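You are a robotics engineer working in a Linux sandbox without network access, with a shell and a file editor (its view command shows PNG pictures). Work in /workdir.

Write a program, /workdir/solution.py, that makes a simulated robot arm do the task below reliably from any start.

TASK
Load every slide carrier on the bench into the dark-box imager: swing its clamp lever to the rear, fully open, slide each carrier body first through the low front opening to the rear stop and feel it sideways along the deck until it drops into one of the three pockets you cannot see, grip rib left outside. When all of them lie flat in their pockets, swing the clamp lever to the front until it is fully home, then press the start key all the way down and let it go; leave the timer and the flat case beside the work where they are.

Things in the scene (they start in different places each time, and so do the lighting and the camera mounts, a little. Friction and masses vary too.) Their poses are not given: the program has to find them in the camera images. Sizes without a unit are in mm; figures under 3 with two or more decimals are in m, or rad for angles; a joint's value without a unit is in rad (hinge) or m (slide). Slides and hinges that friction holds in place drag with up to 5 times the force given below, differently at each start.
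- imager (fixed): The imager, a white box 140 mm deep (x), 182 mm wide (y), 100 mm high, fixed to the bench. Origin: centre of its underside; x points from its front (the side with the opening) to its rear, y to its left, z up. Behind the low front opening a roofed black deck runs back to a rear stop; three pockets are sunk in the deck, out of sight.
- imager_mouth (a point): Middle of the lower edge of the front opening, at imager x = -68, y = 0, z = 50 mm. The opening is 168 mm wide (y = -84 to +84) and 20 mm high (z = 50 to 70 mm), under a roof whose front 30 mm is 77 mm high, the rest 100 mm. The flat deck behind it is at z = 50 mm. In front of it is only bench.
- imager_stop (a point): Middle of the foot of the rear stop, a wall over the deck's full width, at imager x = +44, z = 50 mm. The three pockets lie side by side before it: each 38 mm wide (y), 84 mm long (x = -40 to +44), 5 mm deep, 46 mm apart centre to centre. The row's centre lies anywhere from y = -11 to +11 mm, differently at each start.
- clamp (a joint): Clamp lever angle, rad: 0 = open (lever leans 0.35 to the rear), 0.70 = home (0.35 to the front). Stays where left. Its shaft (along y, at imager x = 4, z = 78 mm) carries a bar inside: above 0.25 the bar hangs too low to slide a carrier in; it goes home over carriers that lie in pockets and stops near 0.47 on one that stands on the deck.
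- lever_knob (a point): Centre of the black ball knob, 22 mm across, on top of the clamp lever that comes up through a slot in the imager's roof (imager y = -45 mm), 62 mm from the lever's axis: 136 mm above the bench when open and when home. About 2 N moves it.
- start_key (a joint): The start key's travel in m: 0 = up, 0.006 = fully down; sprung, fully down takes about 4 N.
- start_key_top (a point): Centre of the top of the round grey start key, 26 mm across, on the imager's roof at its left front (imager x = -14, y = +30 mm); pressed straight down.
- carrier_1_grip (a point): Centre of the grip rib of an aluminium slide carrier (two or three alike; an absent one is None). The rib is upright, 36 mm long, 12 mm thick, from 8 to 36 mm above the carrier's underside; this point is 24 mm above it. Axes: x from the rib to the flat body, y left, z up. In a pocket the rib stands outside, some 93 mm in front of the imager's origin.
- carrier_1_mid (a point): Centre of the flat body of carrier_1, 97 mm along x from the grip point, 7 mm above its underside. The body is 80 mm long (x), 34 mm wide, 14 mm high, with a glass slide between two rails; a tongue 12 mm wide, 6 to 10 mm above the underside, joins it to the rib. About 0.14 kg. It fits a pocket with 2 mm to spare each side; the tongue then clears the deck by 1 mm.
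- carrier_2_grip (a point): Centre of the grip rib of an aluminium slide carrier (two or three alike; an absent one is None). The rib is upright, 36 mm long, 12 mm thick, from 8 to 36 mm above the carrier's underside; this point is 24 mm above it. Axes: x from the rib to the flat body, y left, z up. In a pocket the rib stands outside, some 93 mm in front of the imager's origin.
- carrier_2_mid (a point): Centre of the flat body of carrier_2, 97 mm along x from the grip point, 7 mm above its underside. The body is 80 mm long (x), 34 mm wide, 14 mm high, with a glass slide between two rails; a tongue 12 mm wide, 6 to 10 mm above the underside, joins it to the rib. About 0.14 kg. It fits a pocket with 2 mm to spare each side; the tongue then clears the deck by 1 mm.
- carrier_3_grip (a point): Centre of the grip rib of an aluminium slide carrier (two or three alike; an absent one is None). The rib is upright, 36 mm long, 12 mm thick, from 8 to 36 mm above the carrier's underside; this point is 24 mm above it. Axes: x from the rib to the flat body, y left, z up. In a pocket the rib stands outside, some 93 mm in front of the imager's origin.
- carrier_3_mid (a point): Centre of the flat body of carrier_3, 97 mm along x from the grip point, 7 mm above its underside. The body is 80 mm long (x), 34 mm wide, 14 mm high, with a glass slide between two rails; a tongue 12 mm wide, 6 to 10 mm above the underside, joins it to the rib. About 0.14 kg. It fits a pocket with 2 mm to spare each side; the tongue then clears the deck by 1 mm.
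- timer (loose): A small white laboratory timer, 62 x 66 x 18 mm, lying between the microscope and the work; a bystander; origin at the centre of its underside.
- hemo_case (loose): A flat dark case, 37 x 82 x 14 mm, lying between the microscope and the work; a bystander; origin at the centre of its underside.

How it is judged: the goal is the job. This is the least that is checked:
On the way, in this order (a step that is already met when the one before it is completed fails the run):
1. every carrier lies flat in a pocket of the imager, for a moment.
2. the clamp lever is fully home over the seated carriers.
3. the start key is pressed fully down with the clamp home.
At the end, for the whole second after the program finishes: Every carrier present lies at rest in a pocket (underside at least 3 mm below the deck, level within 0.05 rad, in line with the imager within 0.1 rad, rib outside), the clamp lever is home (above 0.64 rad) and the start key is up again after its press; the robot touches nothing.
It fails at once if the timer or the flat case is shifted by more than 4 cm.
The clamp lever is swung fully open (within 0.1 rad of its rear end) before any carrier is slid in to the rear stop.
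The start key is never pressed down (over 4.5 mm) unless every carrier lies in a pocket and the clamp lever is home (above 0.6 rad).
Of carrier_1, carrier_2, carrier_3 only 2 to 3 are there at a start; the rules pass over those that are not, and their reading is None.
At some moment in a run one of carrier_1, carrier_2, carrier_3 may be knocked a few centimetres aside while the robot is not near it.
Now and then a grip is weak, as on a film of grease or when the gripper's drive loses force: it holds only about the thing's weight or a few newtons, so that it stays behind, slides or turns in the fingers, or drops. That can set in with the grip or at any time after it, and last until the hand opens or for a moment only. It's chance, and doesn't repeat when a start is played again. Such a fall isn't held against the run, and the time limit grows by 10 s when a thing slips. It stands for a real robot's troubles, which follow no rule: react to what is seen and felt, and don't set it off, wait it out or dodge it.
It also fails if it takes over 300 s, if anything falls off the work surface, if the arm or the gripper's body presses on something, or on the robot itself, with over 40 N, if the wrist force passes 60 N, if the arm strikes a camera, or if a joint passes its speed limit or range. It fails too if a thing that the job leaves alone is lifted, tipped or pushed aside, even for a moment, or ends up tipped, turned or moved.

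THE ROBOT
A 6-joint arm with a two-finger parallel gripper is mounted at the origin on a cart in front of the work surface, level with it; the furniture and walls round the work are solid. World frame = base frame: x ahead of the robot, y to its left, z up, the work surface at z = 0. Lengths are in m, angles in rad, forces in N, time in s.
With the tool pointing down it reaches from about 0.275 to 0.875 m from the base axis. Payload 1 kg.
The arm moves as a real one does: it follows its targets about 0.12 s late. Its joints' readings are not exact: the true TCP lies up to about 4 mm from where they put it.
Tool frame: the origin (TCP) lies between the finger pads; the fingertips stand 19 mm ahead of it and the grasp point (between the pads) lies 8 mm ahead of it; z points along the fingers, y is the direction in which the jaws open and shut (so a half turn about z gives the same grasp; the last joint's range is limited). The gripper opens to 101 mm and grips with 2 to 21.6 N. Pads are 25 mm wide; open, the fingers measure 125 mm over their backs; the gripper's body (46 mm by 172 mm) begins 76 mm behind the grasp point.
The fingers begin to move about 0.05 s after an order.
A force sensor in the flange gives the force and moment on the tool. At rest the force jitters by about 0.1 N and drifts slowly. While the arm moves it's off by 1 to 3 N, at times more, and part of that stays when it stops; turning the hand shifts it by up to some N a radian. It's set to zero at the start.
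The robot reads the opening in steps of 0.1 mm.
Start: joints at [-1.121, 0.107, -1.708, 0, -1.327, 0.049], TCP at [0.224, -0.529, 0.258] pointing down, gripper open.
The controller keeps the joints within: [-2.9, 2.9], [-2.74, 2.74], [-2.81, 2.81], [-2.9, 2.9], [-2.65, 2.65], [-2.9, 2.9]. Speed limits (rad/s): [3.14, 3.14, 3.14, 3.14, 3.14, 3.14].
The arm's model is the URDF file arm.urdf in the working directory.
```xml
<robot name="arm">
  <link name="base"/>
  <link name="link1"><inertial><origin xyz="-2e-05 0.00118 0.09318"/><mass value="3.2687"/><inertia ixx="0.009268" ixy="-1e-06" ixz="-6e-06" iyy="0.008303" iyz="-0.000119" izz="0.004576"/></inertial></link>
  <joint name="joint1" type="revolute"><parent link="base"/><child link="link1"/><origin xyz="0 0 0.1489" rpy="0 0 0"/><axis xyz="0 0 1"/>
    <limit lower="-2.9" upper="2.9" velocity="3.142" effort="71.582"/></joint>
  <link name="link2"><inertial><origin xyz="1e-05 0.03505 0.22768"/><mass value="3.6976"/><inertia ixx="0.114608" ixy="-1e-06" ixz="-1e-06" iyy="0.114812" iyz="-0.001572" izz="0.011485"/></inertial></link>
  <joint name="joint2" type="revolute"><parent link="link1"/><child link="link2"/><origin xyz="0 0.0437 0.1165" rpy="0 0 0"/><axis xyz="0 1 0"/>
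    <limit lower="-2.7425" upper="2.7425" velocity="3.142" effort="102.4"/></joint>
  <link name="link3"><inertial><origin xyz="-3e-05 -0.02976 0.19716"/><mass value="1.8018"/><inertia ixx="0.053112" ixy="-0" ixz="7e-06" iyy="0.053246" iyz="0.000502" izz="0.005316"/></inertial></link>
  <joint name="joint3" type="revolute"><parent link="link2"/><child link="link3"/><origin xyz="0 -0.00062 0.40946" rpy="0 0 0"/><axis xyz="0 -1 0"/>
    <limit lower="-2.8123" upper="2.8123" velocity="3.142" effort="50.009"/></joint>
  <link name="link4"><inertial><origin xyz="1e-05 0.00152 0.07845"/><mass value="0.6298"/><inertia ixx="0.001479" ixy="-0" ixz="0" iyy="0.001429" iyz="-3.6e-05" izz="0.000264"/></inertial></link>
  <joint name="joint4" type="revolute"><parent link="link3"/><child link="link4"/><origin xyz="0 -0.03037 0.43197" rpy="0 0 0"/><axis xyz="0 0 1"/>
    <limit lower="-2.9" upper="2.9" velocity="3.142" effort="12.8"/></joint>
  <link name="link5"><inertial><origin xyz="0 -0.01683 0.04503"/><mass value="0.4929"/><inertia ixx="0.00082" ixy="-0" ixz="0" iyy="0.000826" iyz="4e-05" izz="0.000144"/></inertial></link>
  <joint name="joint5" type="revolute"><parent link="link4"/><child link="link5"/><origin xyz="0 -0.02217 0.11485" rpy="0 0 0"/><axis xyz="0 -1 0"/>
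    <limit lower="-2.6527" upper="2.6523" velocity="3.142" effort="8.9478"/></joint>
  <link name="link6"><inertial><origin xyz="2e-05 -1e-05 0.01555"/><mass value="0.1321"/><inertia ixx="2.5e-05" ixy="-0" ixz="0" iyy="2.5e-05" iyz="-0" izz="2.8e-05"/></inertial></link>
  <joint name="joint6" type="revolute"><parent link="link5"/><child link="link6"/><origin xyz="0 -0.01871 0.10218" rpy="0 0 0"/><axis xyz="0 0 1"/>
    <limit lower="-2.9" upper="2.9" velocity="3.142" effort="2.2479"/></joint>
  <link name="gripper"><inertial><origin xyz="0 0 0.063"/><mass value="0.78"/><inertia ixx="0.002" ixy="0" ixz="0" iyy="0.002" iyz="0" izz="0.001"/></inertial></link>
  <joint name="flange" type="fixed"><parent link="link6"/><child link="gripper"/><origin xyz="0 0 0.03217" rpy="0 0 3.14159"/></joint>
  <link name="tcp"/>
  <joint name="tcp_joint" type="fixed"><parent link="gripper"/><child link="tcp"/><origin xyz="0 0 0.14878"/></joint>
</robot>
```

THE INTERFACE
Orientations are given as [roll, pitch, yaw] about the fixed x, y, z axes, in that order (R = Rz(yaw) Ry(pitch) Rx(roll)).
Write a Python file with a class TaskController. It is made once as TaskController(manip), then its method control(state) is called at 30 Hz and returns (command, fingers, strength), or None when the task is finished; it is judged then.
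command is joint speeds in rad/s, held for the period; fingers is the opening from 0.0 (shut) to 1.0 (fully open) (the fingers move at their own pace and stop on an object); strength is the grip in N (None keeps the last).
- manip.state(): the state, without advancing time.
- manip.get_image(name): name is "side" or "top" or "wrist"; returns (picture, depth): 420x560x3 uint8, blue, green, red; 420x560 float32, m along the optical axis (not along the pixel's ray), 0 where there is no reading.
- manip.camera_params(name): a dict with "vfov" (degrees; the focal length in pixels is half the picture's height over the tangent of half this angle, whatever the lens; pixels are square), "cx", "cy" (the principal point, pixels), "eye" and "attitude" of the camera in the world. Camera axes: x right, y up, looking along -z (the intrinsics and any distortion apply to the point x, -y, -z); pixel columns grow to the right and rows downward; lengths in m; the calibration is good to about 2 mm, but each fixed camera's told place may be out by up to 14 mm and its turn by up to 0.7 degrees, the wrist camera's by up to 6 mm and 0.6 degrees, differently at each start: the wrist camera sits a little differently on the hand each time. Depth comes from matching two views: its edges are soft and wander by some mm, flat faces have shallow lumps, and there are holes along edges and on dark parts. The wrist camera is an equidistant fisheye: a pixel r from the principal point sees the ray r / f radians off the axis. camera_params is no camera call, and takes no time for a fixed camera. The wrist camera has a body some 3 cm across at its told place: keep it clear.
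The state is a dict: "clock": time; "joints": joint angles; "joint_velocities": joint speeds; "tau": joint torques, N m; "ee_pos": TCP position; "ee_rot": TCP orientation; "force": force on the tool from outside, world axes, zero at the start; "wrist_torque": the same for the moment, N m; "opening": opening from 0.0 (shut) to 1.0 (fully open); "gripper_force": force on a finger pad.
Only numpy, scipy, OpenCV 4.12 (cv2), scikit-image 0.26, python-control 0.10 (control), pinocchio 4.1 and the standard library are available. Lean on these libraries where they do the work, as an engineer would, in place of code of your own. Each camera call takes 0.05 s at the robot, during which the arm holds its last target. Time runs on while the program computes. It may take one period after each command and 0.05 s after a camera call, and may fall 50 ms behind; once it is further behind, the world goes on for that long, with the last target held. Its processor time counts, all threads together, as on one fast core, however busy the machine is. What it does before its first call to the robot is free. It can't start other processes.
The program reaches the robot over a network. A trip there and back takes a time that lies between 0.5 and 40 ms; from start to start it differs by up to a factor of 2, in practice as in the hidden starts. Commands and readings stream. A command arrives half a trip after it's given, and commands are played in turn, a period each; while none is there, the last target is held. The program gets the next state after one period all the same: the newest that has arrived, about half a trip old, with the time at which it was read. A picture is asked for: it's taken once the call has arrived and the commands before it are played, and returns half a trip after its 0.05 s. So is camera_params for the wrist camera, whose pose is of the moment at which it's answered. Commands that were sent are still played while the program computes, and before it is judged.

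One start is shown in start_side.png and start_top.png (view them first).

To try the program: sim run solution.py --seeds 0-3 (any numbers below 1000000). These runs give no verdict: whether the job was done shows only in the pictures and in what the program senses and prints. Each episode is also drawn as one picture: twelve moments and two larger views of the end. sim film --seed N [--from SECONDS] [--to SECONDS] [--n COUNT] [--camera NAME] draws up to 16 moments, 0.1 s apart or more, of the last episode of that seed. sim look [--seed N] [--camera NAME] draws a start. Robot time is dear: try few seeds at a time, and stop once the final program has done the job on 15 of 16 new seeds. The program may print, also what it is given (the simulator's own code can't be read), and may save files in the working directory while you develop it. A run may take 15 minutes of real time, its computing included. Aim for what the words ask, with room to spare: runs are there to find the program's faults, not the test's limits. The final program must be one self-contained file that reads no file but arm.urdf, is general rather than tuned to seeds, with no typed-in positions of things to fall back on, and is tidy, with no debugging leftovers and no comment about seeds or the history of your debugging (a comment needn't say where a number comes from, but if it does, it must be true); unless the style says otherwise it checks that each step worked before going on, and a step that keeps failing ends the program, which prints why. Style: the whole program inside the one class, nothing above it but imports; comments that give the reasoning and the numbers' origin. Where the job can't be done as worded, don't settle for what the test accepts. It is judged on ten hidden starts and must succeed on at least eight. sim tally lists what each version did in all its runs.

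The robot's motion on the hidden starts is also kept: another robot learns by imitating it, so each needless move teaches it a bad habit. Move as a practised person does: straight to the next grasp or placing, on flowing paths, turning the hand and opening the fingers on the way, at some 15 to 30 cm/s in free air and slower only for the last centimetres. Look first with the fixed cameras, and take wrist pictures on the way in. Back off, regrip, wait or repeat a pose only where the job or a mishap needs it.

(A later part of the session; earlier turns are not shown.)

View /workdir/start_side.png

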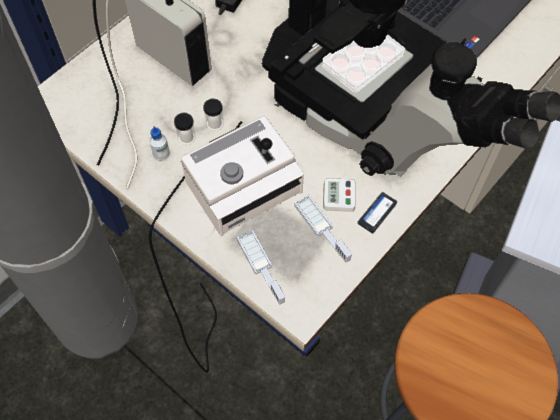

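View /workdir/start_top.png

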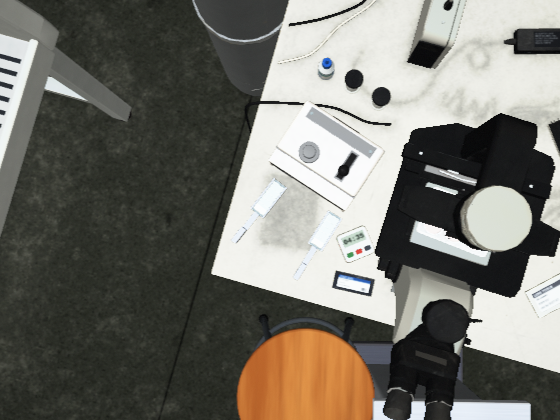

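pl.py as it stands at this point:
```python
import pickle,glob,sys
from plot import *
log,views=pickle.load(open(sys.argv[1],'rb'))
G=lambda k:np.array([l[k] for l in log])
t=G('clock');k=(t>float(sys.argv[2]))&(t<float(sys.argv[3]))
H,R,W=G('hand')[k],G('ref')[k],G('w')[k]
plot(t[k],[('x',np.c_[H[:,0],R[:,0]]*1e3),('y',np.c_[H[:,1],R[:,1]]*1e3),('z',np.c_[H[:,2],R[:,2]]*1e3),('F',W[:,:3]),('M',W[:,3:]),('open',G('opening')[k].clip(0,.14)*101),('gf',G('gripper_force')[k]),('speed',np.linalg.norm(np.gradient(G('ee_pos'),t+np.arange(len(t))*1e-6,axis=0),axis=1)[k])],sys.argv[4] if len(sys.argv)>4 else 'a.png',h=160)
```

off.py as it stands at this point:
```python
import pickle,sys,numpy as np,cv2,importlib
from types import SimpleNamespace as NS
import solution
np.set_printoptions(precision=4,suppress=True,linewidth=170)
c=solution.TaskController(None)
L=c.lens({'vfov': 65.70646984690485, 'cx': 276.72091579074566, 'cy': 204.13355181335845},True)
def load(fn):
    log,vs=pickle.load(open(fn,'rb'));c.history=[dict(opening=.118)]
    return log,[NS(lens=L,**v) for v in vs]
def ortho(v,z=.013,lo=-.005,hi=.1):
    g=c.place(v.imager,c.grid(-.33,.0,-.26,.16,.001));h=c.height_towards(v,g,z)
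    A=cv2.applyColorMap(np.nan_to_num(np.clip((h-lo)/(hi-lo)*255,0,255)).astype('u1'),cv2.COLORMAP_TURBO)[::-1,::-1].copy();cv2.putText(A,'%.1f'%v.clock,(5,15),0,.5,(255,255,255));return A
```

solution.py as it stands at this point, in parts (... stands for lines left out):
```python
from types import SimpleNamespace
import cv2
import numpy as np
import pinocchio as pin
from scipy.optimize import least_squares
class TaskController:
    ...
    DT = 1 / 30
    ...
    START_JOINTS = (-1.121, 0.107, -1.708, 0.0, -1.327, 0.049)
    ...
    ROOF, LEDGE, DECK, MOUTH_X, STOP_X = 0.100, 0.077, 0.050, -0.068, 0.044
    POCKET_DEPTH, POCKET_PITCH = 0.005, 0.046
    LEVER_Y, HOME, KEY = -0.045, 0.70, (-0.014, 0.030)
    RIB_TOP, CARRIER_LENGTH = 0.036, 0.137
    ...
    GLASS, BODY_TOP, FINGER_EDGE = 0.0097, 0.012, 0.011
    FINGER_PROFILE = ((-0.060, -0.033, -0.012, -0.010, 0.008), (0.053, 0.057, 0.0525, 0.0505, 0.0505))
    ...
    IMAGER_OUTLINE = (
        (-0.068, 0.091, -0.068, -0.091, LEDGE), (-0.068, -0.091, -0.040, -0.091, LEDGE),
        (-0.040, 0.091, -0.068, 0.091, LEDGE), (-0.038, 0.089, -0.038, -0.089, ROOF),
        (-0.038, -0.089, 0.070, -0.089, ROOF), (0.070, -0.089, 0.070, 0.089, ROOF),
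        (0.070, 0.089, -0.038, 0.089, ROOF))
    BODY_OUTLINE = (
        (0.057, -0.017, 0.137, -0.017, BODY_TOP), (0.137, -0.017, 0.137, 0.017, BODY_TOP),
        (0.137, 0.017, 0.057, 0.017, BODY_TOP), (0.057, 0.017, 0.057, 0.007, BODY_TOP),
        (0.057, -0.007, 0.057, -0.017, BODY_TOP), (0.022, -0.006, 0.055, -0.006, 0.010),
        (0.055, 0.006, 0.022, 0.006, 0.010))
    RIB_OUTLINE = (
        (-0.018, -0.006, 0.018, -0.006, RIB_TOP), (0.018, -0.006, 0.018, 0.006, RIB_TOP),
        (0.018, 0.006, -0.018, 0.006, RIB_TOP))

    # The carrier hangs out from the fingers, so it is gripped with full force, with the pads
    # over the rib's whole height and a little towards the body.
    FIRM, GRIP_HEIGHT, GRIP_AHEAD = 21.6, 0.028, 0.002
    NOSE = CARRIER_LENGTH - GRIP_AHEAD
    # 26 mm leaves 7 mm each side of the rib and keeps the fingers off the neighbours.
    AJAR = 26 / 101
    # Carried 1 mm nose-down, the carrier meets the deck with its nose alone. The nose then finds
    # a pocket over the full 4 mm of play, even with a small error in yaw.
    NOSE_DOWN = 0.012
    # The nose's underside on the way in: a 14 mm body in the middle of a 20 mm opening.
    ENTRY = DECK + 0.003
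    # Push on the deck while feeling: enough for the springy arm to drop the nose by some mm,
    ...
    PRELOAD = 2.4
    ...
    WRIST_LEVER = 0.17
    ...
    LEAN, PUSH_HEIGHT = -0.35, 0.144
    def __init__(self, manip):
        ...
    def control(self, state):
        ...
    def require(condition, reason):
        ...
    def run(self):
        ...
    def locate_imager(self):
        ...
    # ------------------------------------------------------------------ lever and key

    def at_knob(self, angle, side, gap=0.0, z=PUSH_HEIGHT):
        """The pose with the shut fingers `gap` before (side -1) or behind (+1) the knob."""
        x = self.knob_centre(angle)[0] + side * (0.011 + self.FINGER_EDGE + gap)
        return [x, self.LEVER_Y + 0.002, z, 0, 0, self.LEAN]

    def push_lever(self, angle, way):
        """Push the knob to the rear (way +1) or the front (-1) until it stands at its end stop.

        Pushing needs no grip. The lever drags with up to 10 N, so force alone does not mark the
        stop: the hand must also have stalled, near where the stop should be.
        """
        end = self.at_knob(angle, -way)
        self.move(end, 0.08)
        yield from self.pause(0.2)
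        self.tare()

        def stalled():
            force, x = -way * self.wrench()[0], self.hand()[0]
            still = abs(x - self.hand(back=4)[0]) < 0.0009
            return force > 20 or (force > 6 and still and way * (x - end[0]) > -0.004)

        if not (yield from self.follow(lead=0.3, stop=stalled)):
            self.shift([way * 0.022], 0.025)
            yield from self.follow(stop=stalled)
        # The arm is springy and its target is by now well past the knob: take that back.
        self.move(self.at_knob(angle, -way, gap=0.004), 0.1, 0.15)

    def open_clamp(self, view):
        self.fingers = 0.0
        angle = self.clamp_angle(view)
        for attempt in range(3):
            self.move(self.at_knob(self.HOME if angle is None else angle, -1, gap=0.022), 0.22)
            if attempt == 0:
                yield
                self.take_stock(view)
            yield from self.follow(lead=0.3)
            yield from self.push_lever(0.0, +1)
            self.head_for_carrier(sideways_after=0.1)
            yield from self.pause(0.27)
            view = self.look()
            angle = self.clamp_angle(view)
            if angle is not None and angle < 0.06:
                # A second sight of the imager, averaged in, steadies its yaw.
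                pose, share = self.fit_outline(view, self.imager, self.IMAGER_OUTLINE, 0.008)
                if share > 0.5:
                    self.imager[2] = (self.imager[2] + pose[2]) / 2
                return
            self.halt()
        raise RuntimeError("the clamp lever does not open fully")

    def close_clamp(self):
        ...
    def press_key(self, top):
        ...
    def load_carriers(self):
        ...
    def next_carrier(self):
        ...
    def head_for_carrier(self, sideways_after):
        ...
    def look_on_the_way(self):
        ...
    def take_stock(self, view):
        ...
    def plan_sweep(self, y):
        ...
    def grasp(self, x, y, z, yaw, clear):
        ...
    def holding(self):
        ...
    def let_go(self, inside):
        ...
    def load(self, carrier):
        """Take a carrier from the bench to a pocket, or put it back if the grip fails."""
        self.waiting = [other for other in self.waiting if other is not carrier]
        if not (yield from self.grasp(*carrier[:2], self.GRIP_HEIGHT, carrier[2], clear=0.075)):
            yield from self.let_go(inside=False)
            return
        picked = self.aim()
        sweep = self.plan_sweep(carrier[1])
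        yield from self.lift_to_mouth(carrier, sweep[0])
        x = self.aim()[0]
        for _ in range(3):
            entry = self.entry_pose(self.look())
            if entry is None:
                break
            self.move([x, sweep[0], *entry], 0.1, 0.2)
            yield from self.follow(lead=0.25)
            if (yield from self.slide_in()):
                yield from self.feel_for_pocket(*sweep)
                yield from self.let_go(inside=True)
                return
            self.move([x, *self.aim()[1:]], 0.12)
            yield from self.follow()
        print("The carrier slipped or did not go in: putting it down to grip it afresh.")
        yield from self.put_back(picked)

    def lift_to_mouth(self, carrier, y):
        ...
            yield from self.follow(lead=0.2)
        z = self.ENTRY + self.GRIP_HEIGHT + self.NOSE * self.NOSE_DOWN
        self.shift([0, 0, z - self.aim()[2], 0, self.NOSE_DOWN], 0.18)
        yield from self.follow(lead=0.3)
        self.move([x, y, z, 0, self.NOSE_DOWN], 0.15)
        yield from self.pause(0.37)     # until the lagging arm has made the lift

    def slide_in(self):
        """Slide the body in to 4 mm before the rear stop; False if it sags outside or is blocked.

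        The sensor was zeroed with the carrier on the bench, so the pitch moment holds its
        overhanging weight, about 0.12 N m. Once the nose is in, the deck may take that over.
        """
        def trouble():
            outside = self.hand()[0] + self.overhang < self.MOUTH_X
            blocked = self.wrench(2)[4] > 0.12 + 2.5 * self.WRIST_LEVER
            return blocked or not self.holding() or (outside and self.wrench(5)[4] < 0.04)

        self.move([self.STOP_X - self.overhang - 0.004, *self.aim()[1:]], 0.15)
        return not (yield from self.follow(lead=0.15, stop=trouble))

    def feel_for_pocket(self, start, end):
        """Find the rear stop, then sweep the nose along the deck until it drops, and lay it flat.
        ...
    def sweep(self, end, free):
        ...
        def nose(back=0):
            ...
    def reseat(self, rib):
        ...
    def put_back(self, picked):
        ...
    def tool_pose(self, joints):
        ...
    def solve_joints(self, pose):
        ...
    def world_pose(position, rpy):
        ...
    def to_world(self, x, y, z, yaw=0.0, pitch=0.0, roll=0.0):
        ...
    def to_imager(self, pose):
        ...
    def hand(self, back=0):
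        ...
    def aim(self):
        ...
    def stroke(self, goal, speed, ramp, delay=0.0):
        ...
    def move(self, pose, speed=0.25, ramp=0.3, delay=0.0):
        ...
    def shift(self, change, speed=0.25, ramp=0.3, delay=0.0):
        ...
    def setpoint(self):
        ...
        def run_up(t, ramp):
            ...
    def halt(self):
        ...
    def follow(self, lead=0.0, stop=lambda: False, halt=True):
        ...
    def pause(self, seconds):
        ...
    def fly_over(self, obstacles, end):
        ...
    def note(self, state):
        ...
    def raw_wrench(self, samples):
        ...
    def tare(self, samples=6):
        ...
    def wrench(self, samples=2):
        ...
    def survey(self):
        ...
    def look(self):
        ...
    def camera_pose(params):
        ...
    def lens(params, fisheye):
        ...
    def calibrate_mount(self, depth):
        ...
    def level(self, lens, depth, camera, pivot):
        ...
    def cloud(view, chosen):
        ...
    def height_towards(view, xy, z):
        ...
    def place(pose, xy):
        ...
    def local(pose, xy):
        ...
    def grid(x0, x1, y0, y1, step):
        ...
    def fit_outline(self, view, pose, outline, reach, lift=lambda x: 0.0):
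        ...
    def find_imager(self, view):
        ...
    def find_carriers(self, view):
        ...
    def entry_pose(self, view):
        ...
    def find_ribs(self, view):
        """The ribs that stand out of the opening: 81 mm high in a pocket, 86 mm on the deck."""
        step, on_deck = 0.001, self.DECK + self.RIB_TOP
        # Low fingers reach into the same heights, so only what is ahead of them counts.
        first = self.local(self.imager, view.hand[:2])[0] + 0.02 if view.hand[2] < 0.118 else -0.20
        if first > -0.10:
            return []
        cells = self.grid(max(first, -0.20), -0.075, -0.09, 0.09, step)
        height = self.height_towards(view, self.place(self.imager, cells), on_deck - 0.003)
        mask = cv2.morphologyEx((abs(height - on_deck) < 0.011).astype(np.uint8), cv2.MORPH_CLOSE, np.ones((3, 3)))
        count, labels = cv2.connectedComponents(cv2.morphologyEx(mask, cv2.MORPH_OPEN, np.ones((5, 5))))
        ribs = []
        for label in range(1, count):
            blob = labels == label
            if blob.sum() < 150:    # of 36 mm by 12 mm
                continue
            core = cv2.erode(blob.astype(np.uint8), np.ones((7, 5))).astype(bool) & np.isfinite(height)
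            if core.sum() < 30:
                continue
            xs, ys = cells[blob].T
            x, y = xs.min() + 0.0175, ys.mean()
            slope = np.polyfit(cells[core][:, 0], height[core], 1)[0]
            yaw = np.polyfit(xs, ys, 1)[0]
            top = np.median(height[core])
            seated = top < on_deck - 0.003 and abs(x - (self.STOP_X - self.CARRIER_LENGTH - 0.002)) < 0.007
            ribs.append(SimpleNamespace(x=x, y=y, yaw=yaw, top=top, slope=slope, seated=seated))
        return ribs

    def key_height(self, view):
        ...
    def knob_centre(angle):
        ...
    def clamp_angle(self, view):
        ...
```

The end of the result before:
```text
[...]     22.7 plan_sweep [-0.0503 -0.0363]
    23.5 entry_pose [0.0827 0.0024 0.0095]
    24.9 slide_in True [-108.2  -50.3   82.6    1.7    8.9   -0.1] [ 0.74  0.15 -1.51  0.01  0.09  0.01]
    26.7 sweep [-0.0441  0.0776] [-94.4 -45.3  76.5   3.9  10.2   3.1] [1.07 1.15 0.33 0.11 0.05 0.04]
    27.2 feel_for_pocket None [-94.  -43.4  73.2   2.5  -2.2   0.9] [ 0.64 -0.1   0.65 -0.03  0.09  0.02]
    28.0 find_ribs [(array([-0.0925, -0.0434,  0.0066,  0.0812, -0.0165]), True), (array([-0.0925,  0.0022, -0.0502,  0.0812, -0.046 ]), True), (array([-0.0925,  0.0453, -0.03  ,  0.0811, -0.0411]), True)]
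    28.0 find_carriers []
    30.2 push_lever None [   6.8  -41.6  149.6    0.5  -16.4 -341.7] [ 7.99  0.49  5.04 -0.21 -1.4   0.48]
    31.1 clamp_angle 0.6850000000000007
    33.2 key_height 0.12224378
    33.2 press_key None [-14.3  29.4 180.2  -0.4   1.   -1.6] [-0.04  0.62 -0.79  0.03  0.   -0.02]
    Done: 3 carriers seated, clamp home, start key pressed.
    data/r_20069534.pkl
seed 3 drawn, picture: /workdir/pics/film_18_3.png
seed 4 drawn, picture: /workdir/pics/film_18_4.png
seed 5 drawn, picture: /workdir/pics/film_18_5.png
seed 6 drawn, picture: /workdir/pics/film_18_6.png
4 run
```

```bash
cd /workdir; python3 pl.py data/r_20075744.pkl 8 18 a.png; sim film --seed 5 --from 9.2 --to 13 --n 12 --camera wrist
```

View /workdir/a.png

```text
picture: /workdir/pics/part_1_5.png
```

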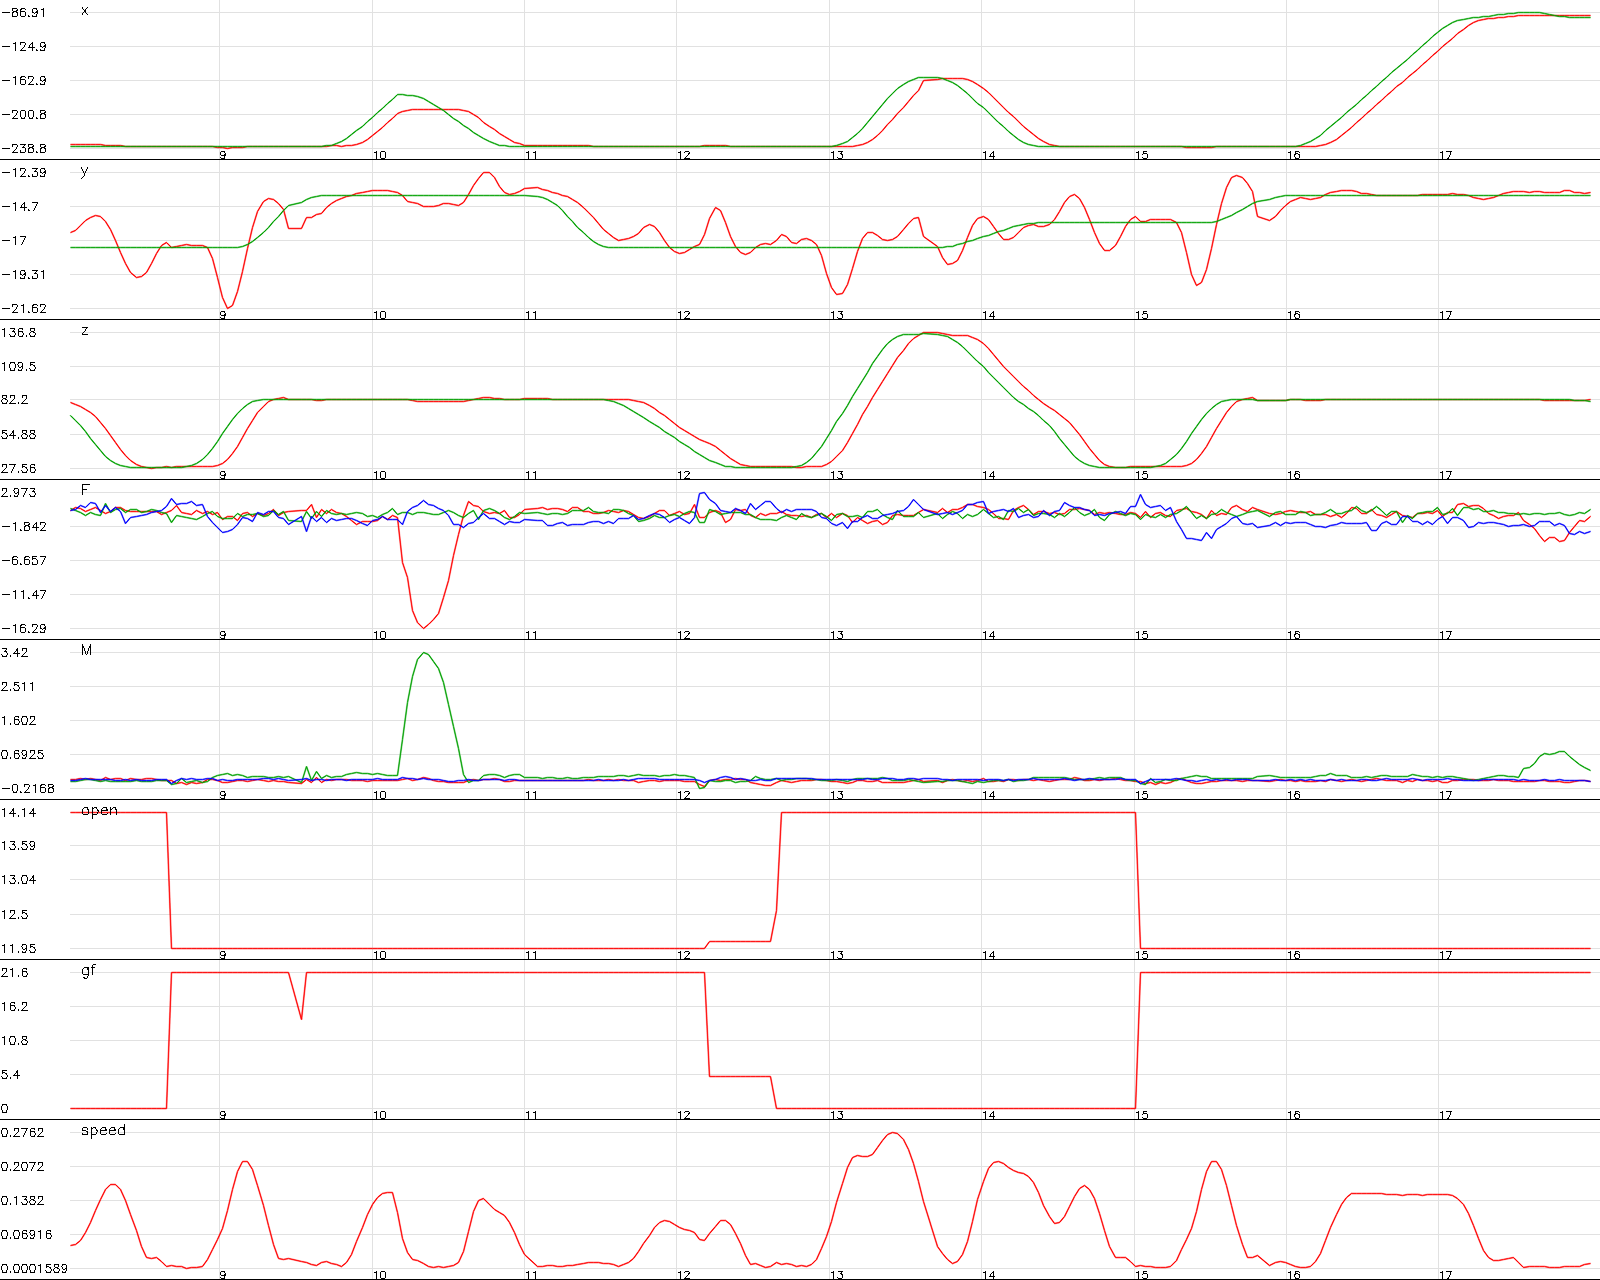

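```bash
cd /workdir; cat > t5.py <<'E'
from off import *
import glob
for fn in sorted(glob.glob('data/r_200*')):
    log,vs=load(fn);t=np.array([l['clock'] for l in log]);W=np.array([l['w'] for l in log]);X=np.array([l['hand'][0] for l in log]);g=np.array([l['gripper_force'] for l in log])
    for v in vs:
        i=np.searchsorted(t,v.clock)
        if i<len(t) and g[i]>10:
            j=i+np.argmax(X[i:]>-.203);print(fn,'%.1f'%v.clock,W[i:j,4].min().round(3),W[i:j,4].max().round(3),g[i:j].min().round(1), 'inside max',W[j:j+20,4].max().round(2))
E
python3 t5.py
```

```text
data/r_20069534.pkl 9.5 0.062 0.155 21.6 inside max 0.11
data/r_20069534.pkl 16.9 0.094 0.213 21.6 inside max 0.14
data/r_20069534.pkl 23.5 0.082 0.209 21.5 inside max 0.15
data/r_20072987.pkl 9.7 0.078 0.197 21.6 inside max 0.11
data/r_20072987.pkl 16.7 0.128 0.224 21.5 inside max 0.14
data/r_20072987.pkl 23.0 0.104 0.236 21.6 inside max 0.15
data/r_20075744.pkl 9.5 -0.067 0.351 14.0 inside max 3.42
data/r_20075744.pkl 11.1 -0.217 0.138 0.0 inside max 0.01
data/r_20075744.pkl 15.9 0.057 0.179 21.6 inside max 0.13
data/r_20075744.pkl 22.7 0.041 0.192 21.6 inside max 0.13
data/r_20076063.pkl 9.6 0.111 0.243 21.5 inside max 0.16
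data/r_20076063.pkl 16.5 0.098 0.24 21.5 inside max 0.16
data/r_20076063.pkl 23.3 0.072 0.191 21.5 inside max 0.14
```

```bash
cd /workdir; python3 - <<'E'
s=open('solution.py').read()
def R(a,b):
    global s
    assert s.count(a)==1,(s.count(a),a); s=s.replace(a,b)
R('''            entry = self.entry_pose(self.look())
            if entry is None:
                break
            self.move([x, sweep[0], *entry], 0.1, 0.2)
            yield from self.follow(lead=0.25)
            if (yield from self.slide_in()):
                yield from self.feel_for_pocket(*sweep)
                yield from self.let_go(inside=True)
                return
            self.move([x, *self.aim()[1:]], 0.12)
            yield from self.follow()
''','''            entry = self.entry_pose(self.look())
            if entry is None:
                break
            self.move([x, sweep[0], *entry], 0.1, 0.2)
            faltered = yield from self.follow(lead=0.25, stop=self.grip_falters)
            if not faltered and (yield from self.slide_in()):
                yield from self.feel_for_pocket(*sweep)
                yield from self.let_go(inside=True)
                return
            self.move([x, *self.aim()[1:]], 0.12, 0.2)
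            yield from self.follow(lead=-0.1)
''')
R('''    def slide_in(self):
        """Slide the body in to 4 mm before the rear stop; False if it sags outside or is blocked.

        The sensor was zeroed with the carrier on the bench, so the pitch moment holds its
        overhanging weight, about 0.12 N m. Once the nose is in, the deck may take that over.
        """
        def trouble():
            outside = self.hand()[0] + self.overhang < self.MOUTH_X
            blocked = self.wrench(2)[4] > 0.12 + 2.5 * self.WRIST_LEVER
            return blocked or not self.holding() or (outside and self.wrench(5)[4] < 0.04)
''','''    def grip_falters(self):
        """Whether the pads' force dips, or a carrier in the air sags or jerks in them.

        The sensor was zeroed before the grip, so the pitch moment holds the carrier's overhanging
        weight, about 0.12 N m; the hand's own acceleration adds up to as much again.
        """
        weak = self.history[-1]["gripper_force"] < 0.8 * self.FIRM
        return weak or not -0.02 < self.wrench(1)[4] < 0.33 or self.wrench(5)[4] < 0.03

    def slide_in(self):
        """Slide the body in to 4 mm before the rear stop; False if it slips outside or is blocked.

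        Once the nose is in, the deck carries it should the grip weaken, so it is best to go on.
        """
        def trouble():
            outside = self.hand()[0] + self.overhang < self.MOUTH_X - 0.002
            blocked = self.wrench()[4] > 0.12 + 2.5 * self.WRIST_LEVER
            return blocked or not self.holding() or (outside and self.grip_falters())
''')
R("    # 26 mm leaves 7 mm each side of the rib and keeps the fingers off the neighbours.\n    AJAR = 26 / 101","    # 28 mm leaves 8 mm each side of the rib and keeps the fingers off the neighbours.\n    AJAR = 28 / 101")
R('''            core = cv2.erode(blob.astype(np.uint8), np.ones((7, 5))).astype(bool) & np.isfinite(height)
            if core.sum() < 30:
                continue
            xs, ys = cells[blob].T
            x, y = xs.min() + 0.0175, ys.mean()
            slope = np.polyfit(cells[core][:, 0], height[core], 1)[0]
            yaw = np.polyfit(xs, ys, 1)[0]
''','''            # Its outer end is the sharp one; both ends are left out of the fits.
            x = cells[blob][:, 0].min() + 0.0175
            blob &= abs(cells[:, :, 0] - x) < 0.012
            core = cv2.erode(blob.astype(np.uint8), np.ones((1, 5))).astype(bool) & np.isfinite(height)
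            if core.sum() < 30:
                continue
            yaw, y = np.polyfit(cells[blob][:, 0] - x, cells[blob][:, 1], 1)
            slope = np.polyfit(cells[core][:, 0], height[core], 1)[0]
''')
open('solution.py','w').write(s)
E
cat > t6.py <<'E'
from off import *
import glob
for fn in sorted(glob.glob('data/r_200*')):
    log,vs=load(fn)
    for v in vs:
        c.imager=v.imager;r=c.find_ribs(v)
        if r:print('%.1f'%v.clock,[(np.array([q.x,q.y,q.yaw,q.top,q.slope])*1e3).round(1) for q in r])
E
python3 t6.py | head -24
cat > p_inj.txt <<'E'

_Dev = TaskController
class TaskController(_Dev):
    PLAN = MODES
    n = 0; on = None; was = False
    def hook(self, out):
        v, f, s = out
        shut = f == 0 and self.tag not in ('push_lever', 'press_key') and self.holding() or (self.on and f == 0)
        if self.was and f > 0: self.on = None; self.was = False
        if shut and not self.was: self.was = True; self.n += 1; self.fired = False
        if self.was and not self.fired and self.n <= len(self.PLAN) and self.PLAN[self.n - 1]:
            kind, when = self.PLAN[self.n - 1]; h = self.hand()
            if when == 'grip' or (when == 'air' and h[2] > .06) or (isinstance(when, float) and h[2] > .06 and h[0] + .135 > when) or when == self.tag:
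                self.on = kind; self.fired = True; print('INJECT', kind, when, '%.1f' % self.history[-1]['clock'])
        if self.on == 'weak': s = 2.0
        if self.on == 'drop': f = 0.17
        return v, f, s
E
mk(){ (cat solution.py p_dev.txt; sed "s/MODES/$2/" p_inj.txt) > $1; }
mk i1.py "[('weak','grip'),('weak',-0.078),('weak',-0.05),None,('weak','sweep')]"
mk i2.py "[('drop','air'),('drop',0.02),None,('drop','sweep'),None,('drop',-0.055)]"
sim run i1.py --seeds 3; sim run i2.py --seeds 4
```

```text
14.9 [array([-93. ,   1.1,   0.4,  81.3,  -3.1])]
21.3 [array([-93.2,   2.6,  21.3,  81.1,   5.6]), array([-93.2,  46.9,  26.4,  81.2,   5. ])]
28.0 [array([-92.5, -43.4,  26.5,  81.2,  12.8]), array([-92.5,   2.3, -15.7,  81.2,   1.6]), array([-92.5,  45.3,  11.8,  81.1, -15. ])]
31.1 [array([-91.5, -40.1,  37.6,  81.1,   4.8])]
33.2 [array([-91.5, -40.4,  -1.3,  81.2,  -4.5])]
14.7 [array([-95.2,   0. ,   0. ,  80.8,   1.3])]
20.9 [array([-92.5,   0.4, -16.7,  80.8,   2.5]), array([-93.5,  43.4,   0.6,  80.8,  -0.1])]
27.5 [array([-90.5, -47.4,   5.9,  80.9,  13.2]), array([-90.5,  -2.6, -13.2,  80.6,  -2.7]), array([-90.5,  41.5, -18.4,  80.6, -14.2])]
30.8 [array([-90.5, -43.8,  39.8,  80.7, -17.4]), array([-90.5,   0.4, -11.2,  80.8, -16.6])]
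32.8 [array([-91.5, -43.6,  19.4,  80.4,  -5.4]), array([-90.5,   1.6,  72.3,  80.6,   1.9])]
20.7 [array([-93. ,  -4.1,  26.4,  81.4,  14.8])]
27.2 [array([-91.5, -47.8,  20. ,  81.5,  11.1]), array([-91.5,  -4. ,  -6.8,  81.4,  -8. ])]
30.4 [array([-81.5, -43.9,  71.5,  81. , -57.2]), array([-81.5,  -0.2,  64.9,  81.1, -64.8])]
32.5 [array([-90.5, -44.2, -44.4,  80.8, -11.5]), array([-90.5,   0.1,  24.5,  81.3,  -4.3])]
14.6 [array([-95. ,  -0.8,  26.6,  80.8,  -5. ])]
16.5 [array([-96.5,  -0.2, -24.3,  80.7, -12.9])]
21.2 [array([-93.3,  -0.5,  22.8,  80.8,  -0.3]), array([-92.3,  41. ,   0. ,  80.8,  -1.6])]
23.3 [array([-94.9,  -5.8,  29.1,  80.7,  -6.9]), array([-94.9,  36.2, -32. ,  80.6, -14.3])]
27.6 [array([-90.5, -47.5,  16.7,  80.8,   7.3]), array([-90.5,  -3.6,  -4.4,  80.7,   9.9]), array([-90.5,  38.4, -13.7,  80.5, -19.7])]
30.9 [array([-81.5, -44.1,  40.6,  80.8, -51.9]), array([-81.5,  -0.1,  -9.4,  81. , -52.6])]
32.9 [array([-90.5, -44. ,  62.4,  80.5, -25.7]), array([-89.5,   0.1,  54.6,  80.6,   3.6])]
seed 3: ran (75.89 s, 0.12 s of it while the program computed)
  peaks (forces smoothed over 0.04 s; joint_speed as a share of its limit): {'wrist_N': 12.94, 'joint_speed': 0.47}
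  printed:
    4.5 key_height 0.12153965
    4.5 clamp_angle 0.48500000000000054
    4.5 find_ribs []
    4.5 find_carriers [array([-0.2384, -0.0089, -0.0451]), array([-0.2264,  0.0449,  0.0138]), array([-0.245 , -0.085 ,  0.0889])]
    6.4 push_lever None [   4.3  -41.2  148.     0.5   11.8 -352.4] [-9.19  0.64  5.94 -0.32  1.53 -0.56]
    6.8 clamp_angle 0.005000000000000143
    7.6 find_ribs []
    7.6 find_carriers [array([-0.2398, -0.01  , -0.0435]), array([-0.2454, -0.084 ,  0.0703]), array([-0.2278,  0.0438,  0.0086])]
    INJECT weak grip 8.8
    8.8 grasp True [-237.9  -10.6   27.9  -44.3    0.    -1.4] [-0.15 -0.72  1.08 -0.09 -0.   -0.01]
    8.8 plan_sweep [-0.014  0.016]
    9.6 entry_pose None
    The carrier slipped or did not go in: putting it down to grip it afresh.
    11.3 put_back None [-237.6   -9.6   28.5  -43.2   -0.6    1.4] [ 0.17 -0.82 -0.06 -0.   -0.   -0.01]
    12.3 find_ribs []
    12.3 find_carriers [array([-0.2384, -0.0083, -0.0466]), array([-0.2448, -0.0851,  0.0767]), array([-0.2272,  0.0442,  0.    ])]
    13.7 grasp True [-236.3   -8.2   28.4  -47.5    0.     0.4] [-0.4  -0.11  1.28 -0.04  0.    0.03]
    13.7 plan_sweep [-0.014  0.016]
    14.4 entry_pose [0.0826 0.0003 0.007 ]
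    INJECT weak -0.078 15.0
    15.1 slide_in False [-204.8  -14.1   82.8    1.1    5.9    0.2] [-0.28 -1.2  -1.02 -0.    0.05 -0.  ]
    15.8 entry_pose None
    The carrier slipped or did not go in: putting it down to grip it afresh.
    17.5 put_back None [-236.2   -7.9   28.4  -46.1   -0.6    1.3] [-0.15  0.45 -0.2   0.01  0.01 -0.  ]
    18.4 find_ribs []
    18.4 find_carriers [array([-0.2387, -0.0067, -0.0445]), array([-0.2452, -0.0846,  0.0715]), array([-0.228 ,  0.0438,  0.0042])]
    19.9 grasp True [-236.6   -6.7   28.4  -45.3    0.     0.4] [ 0.08  0.39  1.48 -0.05 -0.    0.03]
    19.9 plan_sweep [-0.014  0.016]
    20.6 entry_pose [ 0.0831 -0.0005  0.0097]
    INJECT weak -0.05 21.4
    21.9 slide_in True [-106.2  -13.8   83.2   -1.3    8.9    0.4] [-0.46  0.09 -0.17 -0.   -0.01 -0.01]
    25.7 sweep None [-93.1  16.   75.   -0.8  10.3  -0.1] [-1.87 -4.79  0.34 -0.81  0.34 -0.07]
    27.6 feel_for_pocket None [-92.8  16.9  75.6  -0.7   9.5   2.2] [-1.22 -0.22  1.42 -0.05  0.12 -0.03]
    28.4 find_ribs [(array([-0.0928,  0.0122, -0.138 ,  0.0816,  0.0089]), True)]
    28.4 find_carriers [array([-0.2277,  0.0445,  0.0001]), array([-0.2465, -0.0843,  0.072 ])]
    29.6 grasp True [-225.6   44.6   28.3   -0.5   -0.2    0.3] [-0.54  0.44  0.8  -0.04 -0.02  0.03]
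    29.6 plan_sweep [0.0522 0.0662]
    30.4 entry_pose [0.0829 0.0025 0.0093]
    31.6 slide_in True [-109.6   52.2   82.8    1.8    9.    -0.1] [-0.48  0.22 -1.45  0.01  0.11 -0.  ]
    34.3 sweep None [-93.3  66.   78.5   2.7   9.9  -0.5] [ 0.41 -0.7   1.55 -0.12 -0.35 -0.08]
    37.3 sweep None [-91.9  51.9  78.    3.9   6.3   4.7] [ 0.06  2.    5.15  0.4  -0.34  0.09]
    40.6 sweep None [-91.5  67.3  78.1  -2.3   7.2  -2.1] [-0.44 -3.94  5.48 -0.55 -0.31 -0.19]
    41.0 feel_for_pocket None [-93.4  66.7  79.    1.1  11.7  -3.7] [ 0.88 -1.23  0.04 -0.13 -0.25 -0.11]
    41.8 find_ribs [(array([-0.0981,  0.0646,  0.0067,  0.0859,  0.017 ]), False), (array([-0.0951,  0.0131, -0.1731,  0.0813,  0.0081]), True)]
    41.8 find_carriers [array([-0.2484, -0.0844,  0.064 ])]
    A carrier is not in its pocket: gripping it again.
    44.4 grasp True [-96.1  65.2  78.7   7.4  -1.    1.5] [ 0.34  0.29  1.81  0.05 -0.06  0.01]
    44.4 plan_sweep [0.0531 0.0671]
    45.9 slide_in True [-95.7  52.9  82.7  -0.4  29.4  -0.1] [-0.17  0.59 -0.18  0.04  0.02  0.02]
    INJECT weak sweep 47.1
    48.5 sweep None [-94.   67.   74.   -0.2  29.   -0.1] [ 0.15 -0.63  2.15 -0.13 -0.05 -0.05]
    50.4 feel_for_pocket None [-94.   67.9  75.    0.5  28.4   1.8] [-0.33 -0.86  2.59 -0.15  0.09 -0.04]
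    51.2 find_ribs [(array([-0.0957,  0.0026, -0.0192,  0.0808, -0.0091]), True), (array([-0.0927,  0.0667, -0.0112,  0.0858, -0.0015]), False)]
    51.2 find_carriers [array([-0.2466, -0.0831,  0.0632])]
    A carrier is not in its pocket: gripping it again.
    53.8 grasp True [-90.8  67.2  78.6 -10.5  -0.8   1.4] [-0.11  0.1   1.44  0.04 -0.05  0.01]
    53.8 plan_sweep [0.0546 0.0406]
    55.3 slide_in True [-95.   54.9  83.1   0.   10.2   0.6] [ 0.14  0.5  -1.31  0.01  0.11 -0.  ]
    57.6 sweep [0.0441 0.0776] [-93.6  43.3  77.   -3.7  15.2  -4.2] [ 0.69  0.97 -0.35  0.09  0.07  0.02]
    58.2 feel_for_pocket None [-91.7  43.3  73.3  -2.8  -1.1  -1.2] [-0.64 -0.22  1.07 -0.06  0.07 -0.01]
    59.0 find_ribs [(array([-0.0957,  0.0012, -0.0135,  0.0809, -0.0036]), True), (array([-0.0927,  0.0416, -0.0279,  0.0809, -0.0016]), True)]
    59.0 find_carriers [array([-0.2462, -0.0835,  0.0671])]
    60.4 grasp True [-244.1  -83.2   28.3   65.7   -0.2    0.1] [ 0.14 -1.73  0.52 -0.08  0.02  0.02]
    60.4 plan_sweep [-0.0536 -0.0396]
    61.1 entry_pose None
    The carrier slipped or did not go in: putting it down to grip it afresh.
    61.3 put_back None [-244.1  -62.7   82.1   19.7   12.3   -1.1] [ 0.42 -0.77 -0.16  0.01 -0.   -0.  ]
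    62.2 find_ribs [(array([-0.0945, -0.0031,  0.0187,  0.0807, -0.0035]), True), (array([-0.0915,  0.0384,  0.0092,  0.0808, -0.0052]), True)]
    62.2 find_carriers [array([-0.2462, -0.0839,  0.0673])]
    63.7 grasp True [-244.   -83.6   28.5   65.2   -0.3    0.2] [ 0.11 -1.14  1.42 -0.1  -0.    0.02]
    63.7 plan_sweep [-0.0573 -0.0433]
    64.5 entry_pose [0.0831 0.0019 0.0096]
    65.8 slide_in True [-108.5  -57.3   83.     1.2    9.1   -0.1] [ 0.82  0.07 -1.71  0.01  0.1  -0.  ]
    67.9 sweep [-0.0476  0.0775] [-94.1 -48.3  77.    3.6  11.6   3.4] [ 1.66  0.37 -1.14  0.05  0.07  0.02]
    68.5 feel_for_pocket None [-93.1 -46.8  73.2   2.2  -2.6   1.3] [ 0.34 -0.14  0.55 -0.04  0.1  -0.01]
    69.2 find_ribs [(array([-0.0915, -0.0469,  0.0004,  0.0808,  0.0109]), True), (array([-0.0925, -0.0016, -0.0167,  0.0808, -0.0017]), True), (array([-0.0905,  0.0397,  0.0043,  0.0807,  0.0087]), True)]
    69.2 find_carriers []
    71.5 push_lever None [   7.6  -42.9  153.1   -0.4  -24.8 -342.3] [ 8.36 -1.82  3.93 -0.5  -1.65  0.56]
    72.5 clamp_angle 0.6950000000000007
    74.5 key_height 0.12183343
    74.5 press_key None [-14.4  29.5 179.4  -0.2   1.   -1.5] [ 0.14  0.   -0.51  0.    0.    0.  ]
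    Done: 3 carriers seated, clamp home, start key pressed.
    data/r_20337380.pkl
seed 3 drawn, picture: /workdir/pics/film_19_3.png
1 run
seed 4: ran (44.2 s, 0.05 s of it while the program computed)
  peaks (forces smoothed over 0.04 s; joint_speed as a share of its limit): {'wrist_N': 12.49, 'joint_speed': 0.36}
  printed:
    4.5 key_height 0.12174193
    4.5 clamp_angle 0.4350000000000005
    4.5 find_ribs []
    4.5 find_carriers [array([-0.2393, -0.0108,  0.0002]), array([-0.221 ,  0.0516, -0.0218]), array([-0.2161, -0.0746,  0.0095])]
    INJECT drop air 5.2
    6.7 push_lever None [   9.8  -40.9  143.7    3.9   16.5 -352.2] [-8.6   0.52  2.62  0.07  1.57 -0.5 ]
    7.1 clamp_angle 0.005000000000000143
    7.9 find_ribs []
    7.9 find_carriers [array([-0.2389, -0.0115, -0.0065]), array([-0.2219,  0.0503, -0.0121]), array([-0.2184, -0.0752,  0.0097])]
    9.2 grasp True [-236.9  -11.5   28.3   -7.7   -0.1    0. ] [-0.33 -0.33  1.71 -0.06 -0.01  0.01]
    9.2 plan_sweep [-0.014  0.016]
    9.9 entry_pose [ 0.0836 -0.0019  0.0155]
    INJECT drop 0.02 11.2
    11.2 slide_in True [-106.3  -14.    83.4   -2.7   14.9    0. ] [-0.09 -0.12 -1.75  0.02  0.1  -0.01]
    12.1 feel_for_pocket None [-81.  -13.9  83.8  -2.   15.3   0.2] [-0.23  0.1  -0.11  0.02 -0.02 -0.  ]
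    13.0 find_ribs [(array([-0.1042, -0.0135,  0.0046,  0.0857,  0.0025]), False)]
    13.0 find_carriers [array([-0.2209, -0.0738,  0.0093]), array([-0.224 ,  0.0521, -0.017 ])]
    A carrier is not in its pocket: gripping it again.
    14.9 grasp True [-102.3  -13.4   78.     3.     0.2    0.4] [ 0.2  -0.77  1.18 -0.07 -0.    0.02]
    14.9 plan_sweep [-0.014  0.016]
    16.5 slide_in True [-97.2 -14.   83.2  -0.5  14.1   0.9] [-0.51 -0.36 -1.35 -0.01  0.14 -0.  ]
    18.6 sweep [-0.0033  0.0767] [-95.5  -4.2  77.5   0.7  17.6   2. ] [ 1.09 -0.33 -1.19  0.03  0.09  0.03]
    19.1 feel_for_pocket None [-94.4  -2.4  73.1   0.5   2.7   1.7] [ 0.01  0.07 -1.37  0.01  0.14 -0.  ]
    19.9 find_ribs [(array([-0.0924, -0.0027,  0.0144,  0.0808, -0.0099]), True)]
    19.9 find_carriers [array([-0.2191, -0.0751,  0.0085]), array([-0.2224,  0.0508, -0.0171])]
    21.1 grasp True [-220.4   50.8   28.4  -17.6   -0.2    0.1] [-0.64 -0.11  1.35 -0.04  0.    0.02]
    21.1 plan_sweep [0.0493 0.0353]
    21.9 entry_pose [ 0.0834 -0.0023  0.0142]
    23.1 slide_in True [-107.2   49.3   83.3   -3.1   13.7    0. ] [ 0.04  0.18 -1.09  0.01  0.07  0.  ]
    INJECT drop sweep 24.4
    25.8 sweep None [-92.9  35.5  73.9  -2.5  14.    0.4] [ 0.54  1.59  0.65  0.07 -0.02 -0.  ]
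    28.3 sweep None [-93.   50.7  79.8  -2.6  14.4  -1.7] [ 0.01 -1.61  0.85 -0.23 -0.01 -0.  ]
    30.7 sweep None [-93.   35.3  80.7  -1.5  12.7   5.1] [-0.22  3.79 -0.38  0.48  0.01  0.01]
    31.0 feel_for_pocket None [-92.9  33.6  82.8  -2.   13.6   0.6] [ 0.18  3.22 -0.03  0.48 -0.04  0.02]
    31.8 find_ribs [(array([-0.0932, -0.0018,  0.0106,  0.0808,  0.0028]), True), (array([-0.0932,  0.0314,  0.1184,  0.0815,  0.0247]), True)]
    31.8 find_carriers [array([-0.219 , -0.0753,  0.0102])]
    33.0 grasp True [-217.   -75.1   28.4    9.6    0.     0. ] [ 0.38 -0.6   0.99 -0.06  0.    0.04]
    33.0 plan_sweep [-0.0482 -0.0622]
    33.8 entry_pose [ 0.0833 -0.0029  0.0132]
    35.0 slide_in True [-111.9  -48.2   83.2   -3.6   12.8   -0.1] [ 0.63  0.14 -1.6   0.03  0.06 -0.  ]
    36.7 feel_for_pocket None [-93.6 -48.   75.   -2.5  12.4   0.3] [ 0.61  0.47 -1.13  0.01  0.04  0.  ]
    37.5 find_ribs [(array([-0.0915, -0.0047,  0.0073,  0.0807,  0.0009]), True), (array([-0.0905, -0.048 ,  0.0247,  0.0809,  0.0183]), True), (array([-0.0905,  0.0294,  0.1265,  0.0814,  0.0063]), True)]
    37.5 find_carriers []
    INJECT drop -0.055 37.7
    39.9 push_lever None [   4.7  -41.1  149.7   -2.4  -20.9 -337.7] [ 8.    1.36  1.17  0.12 -1.49  0.44]
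    40.8 clamp_angle 0.6800000000000007
    42.9 key_height 0.12172286
    42.9 press_key None [-14.4  29.5 179.6  -0.3   1.   -1.5] [ 0.48  0.43 -0.16  0.01 -0.   -0.01]
    Done: 3 carriers seated, clamp home, start key pressed.
    data/r_20431358.pkl
seed 4 drawn, picture: /workdir/pics/film_20_4.png
1 run
```

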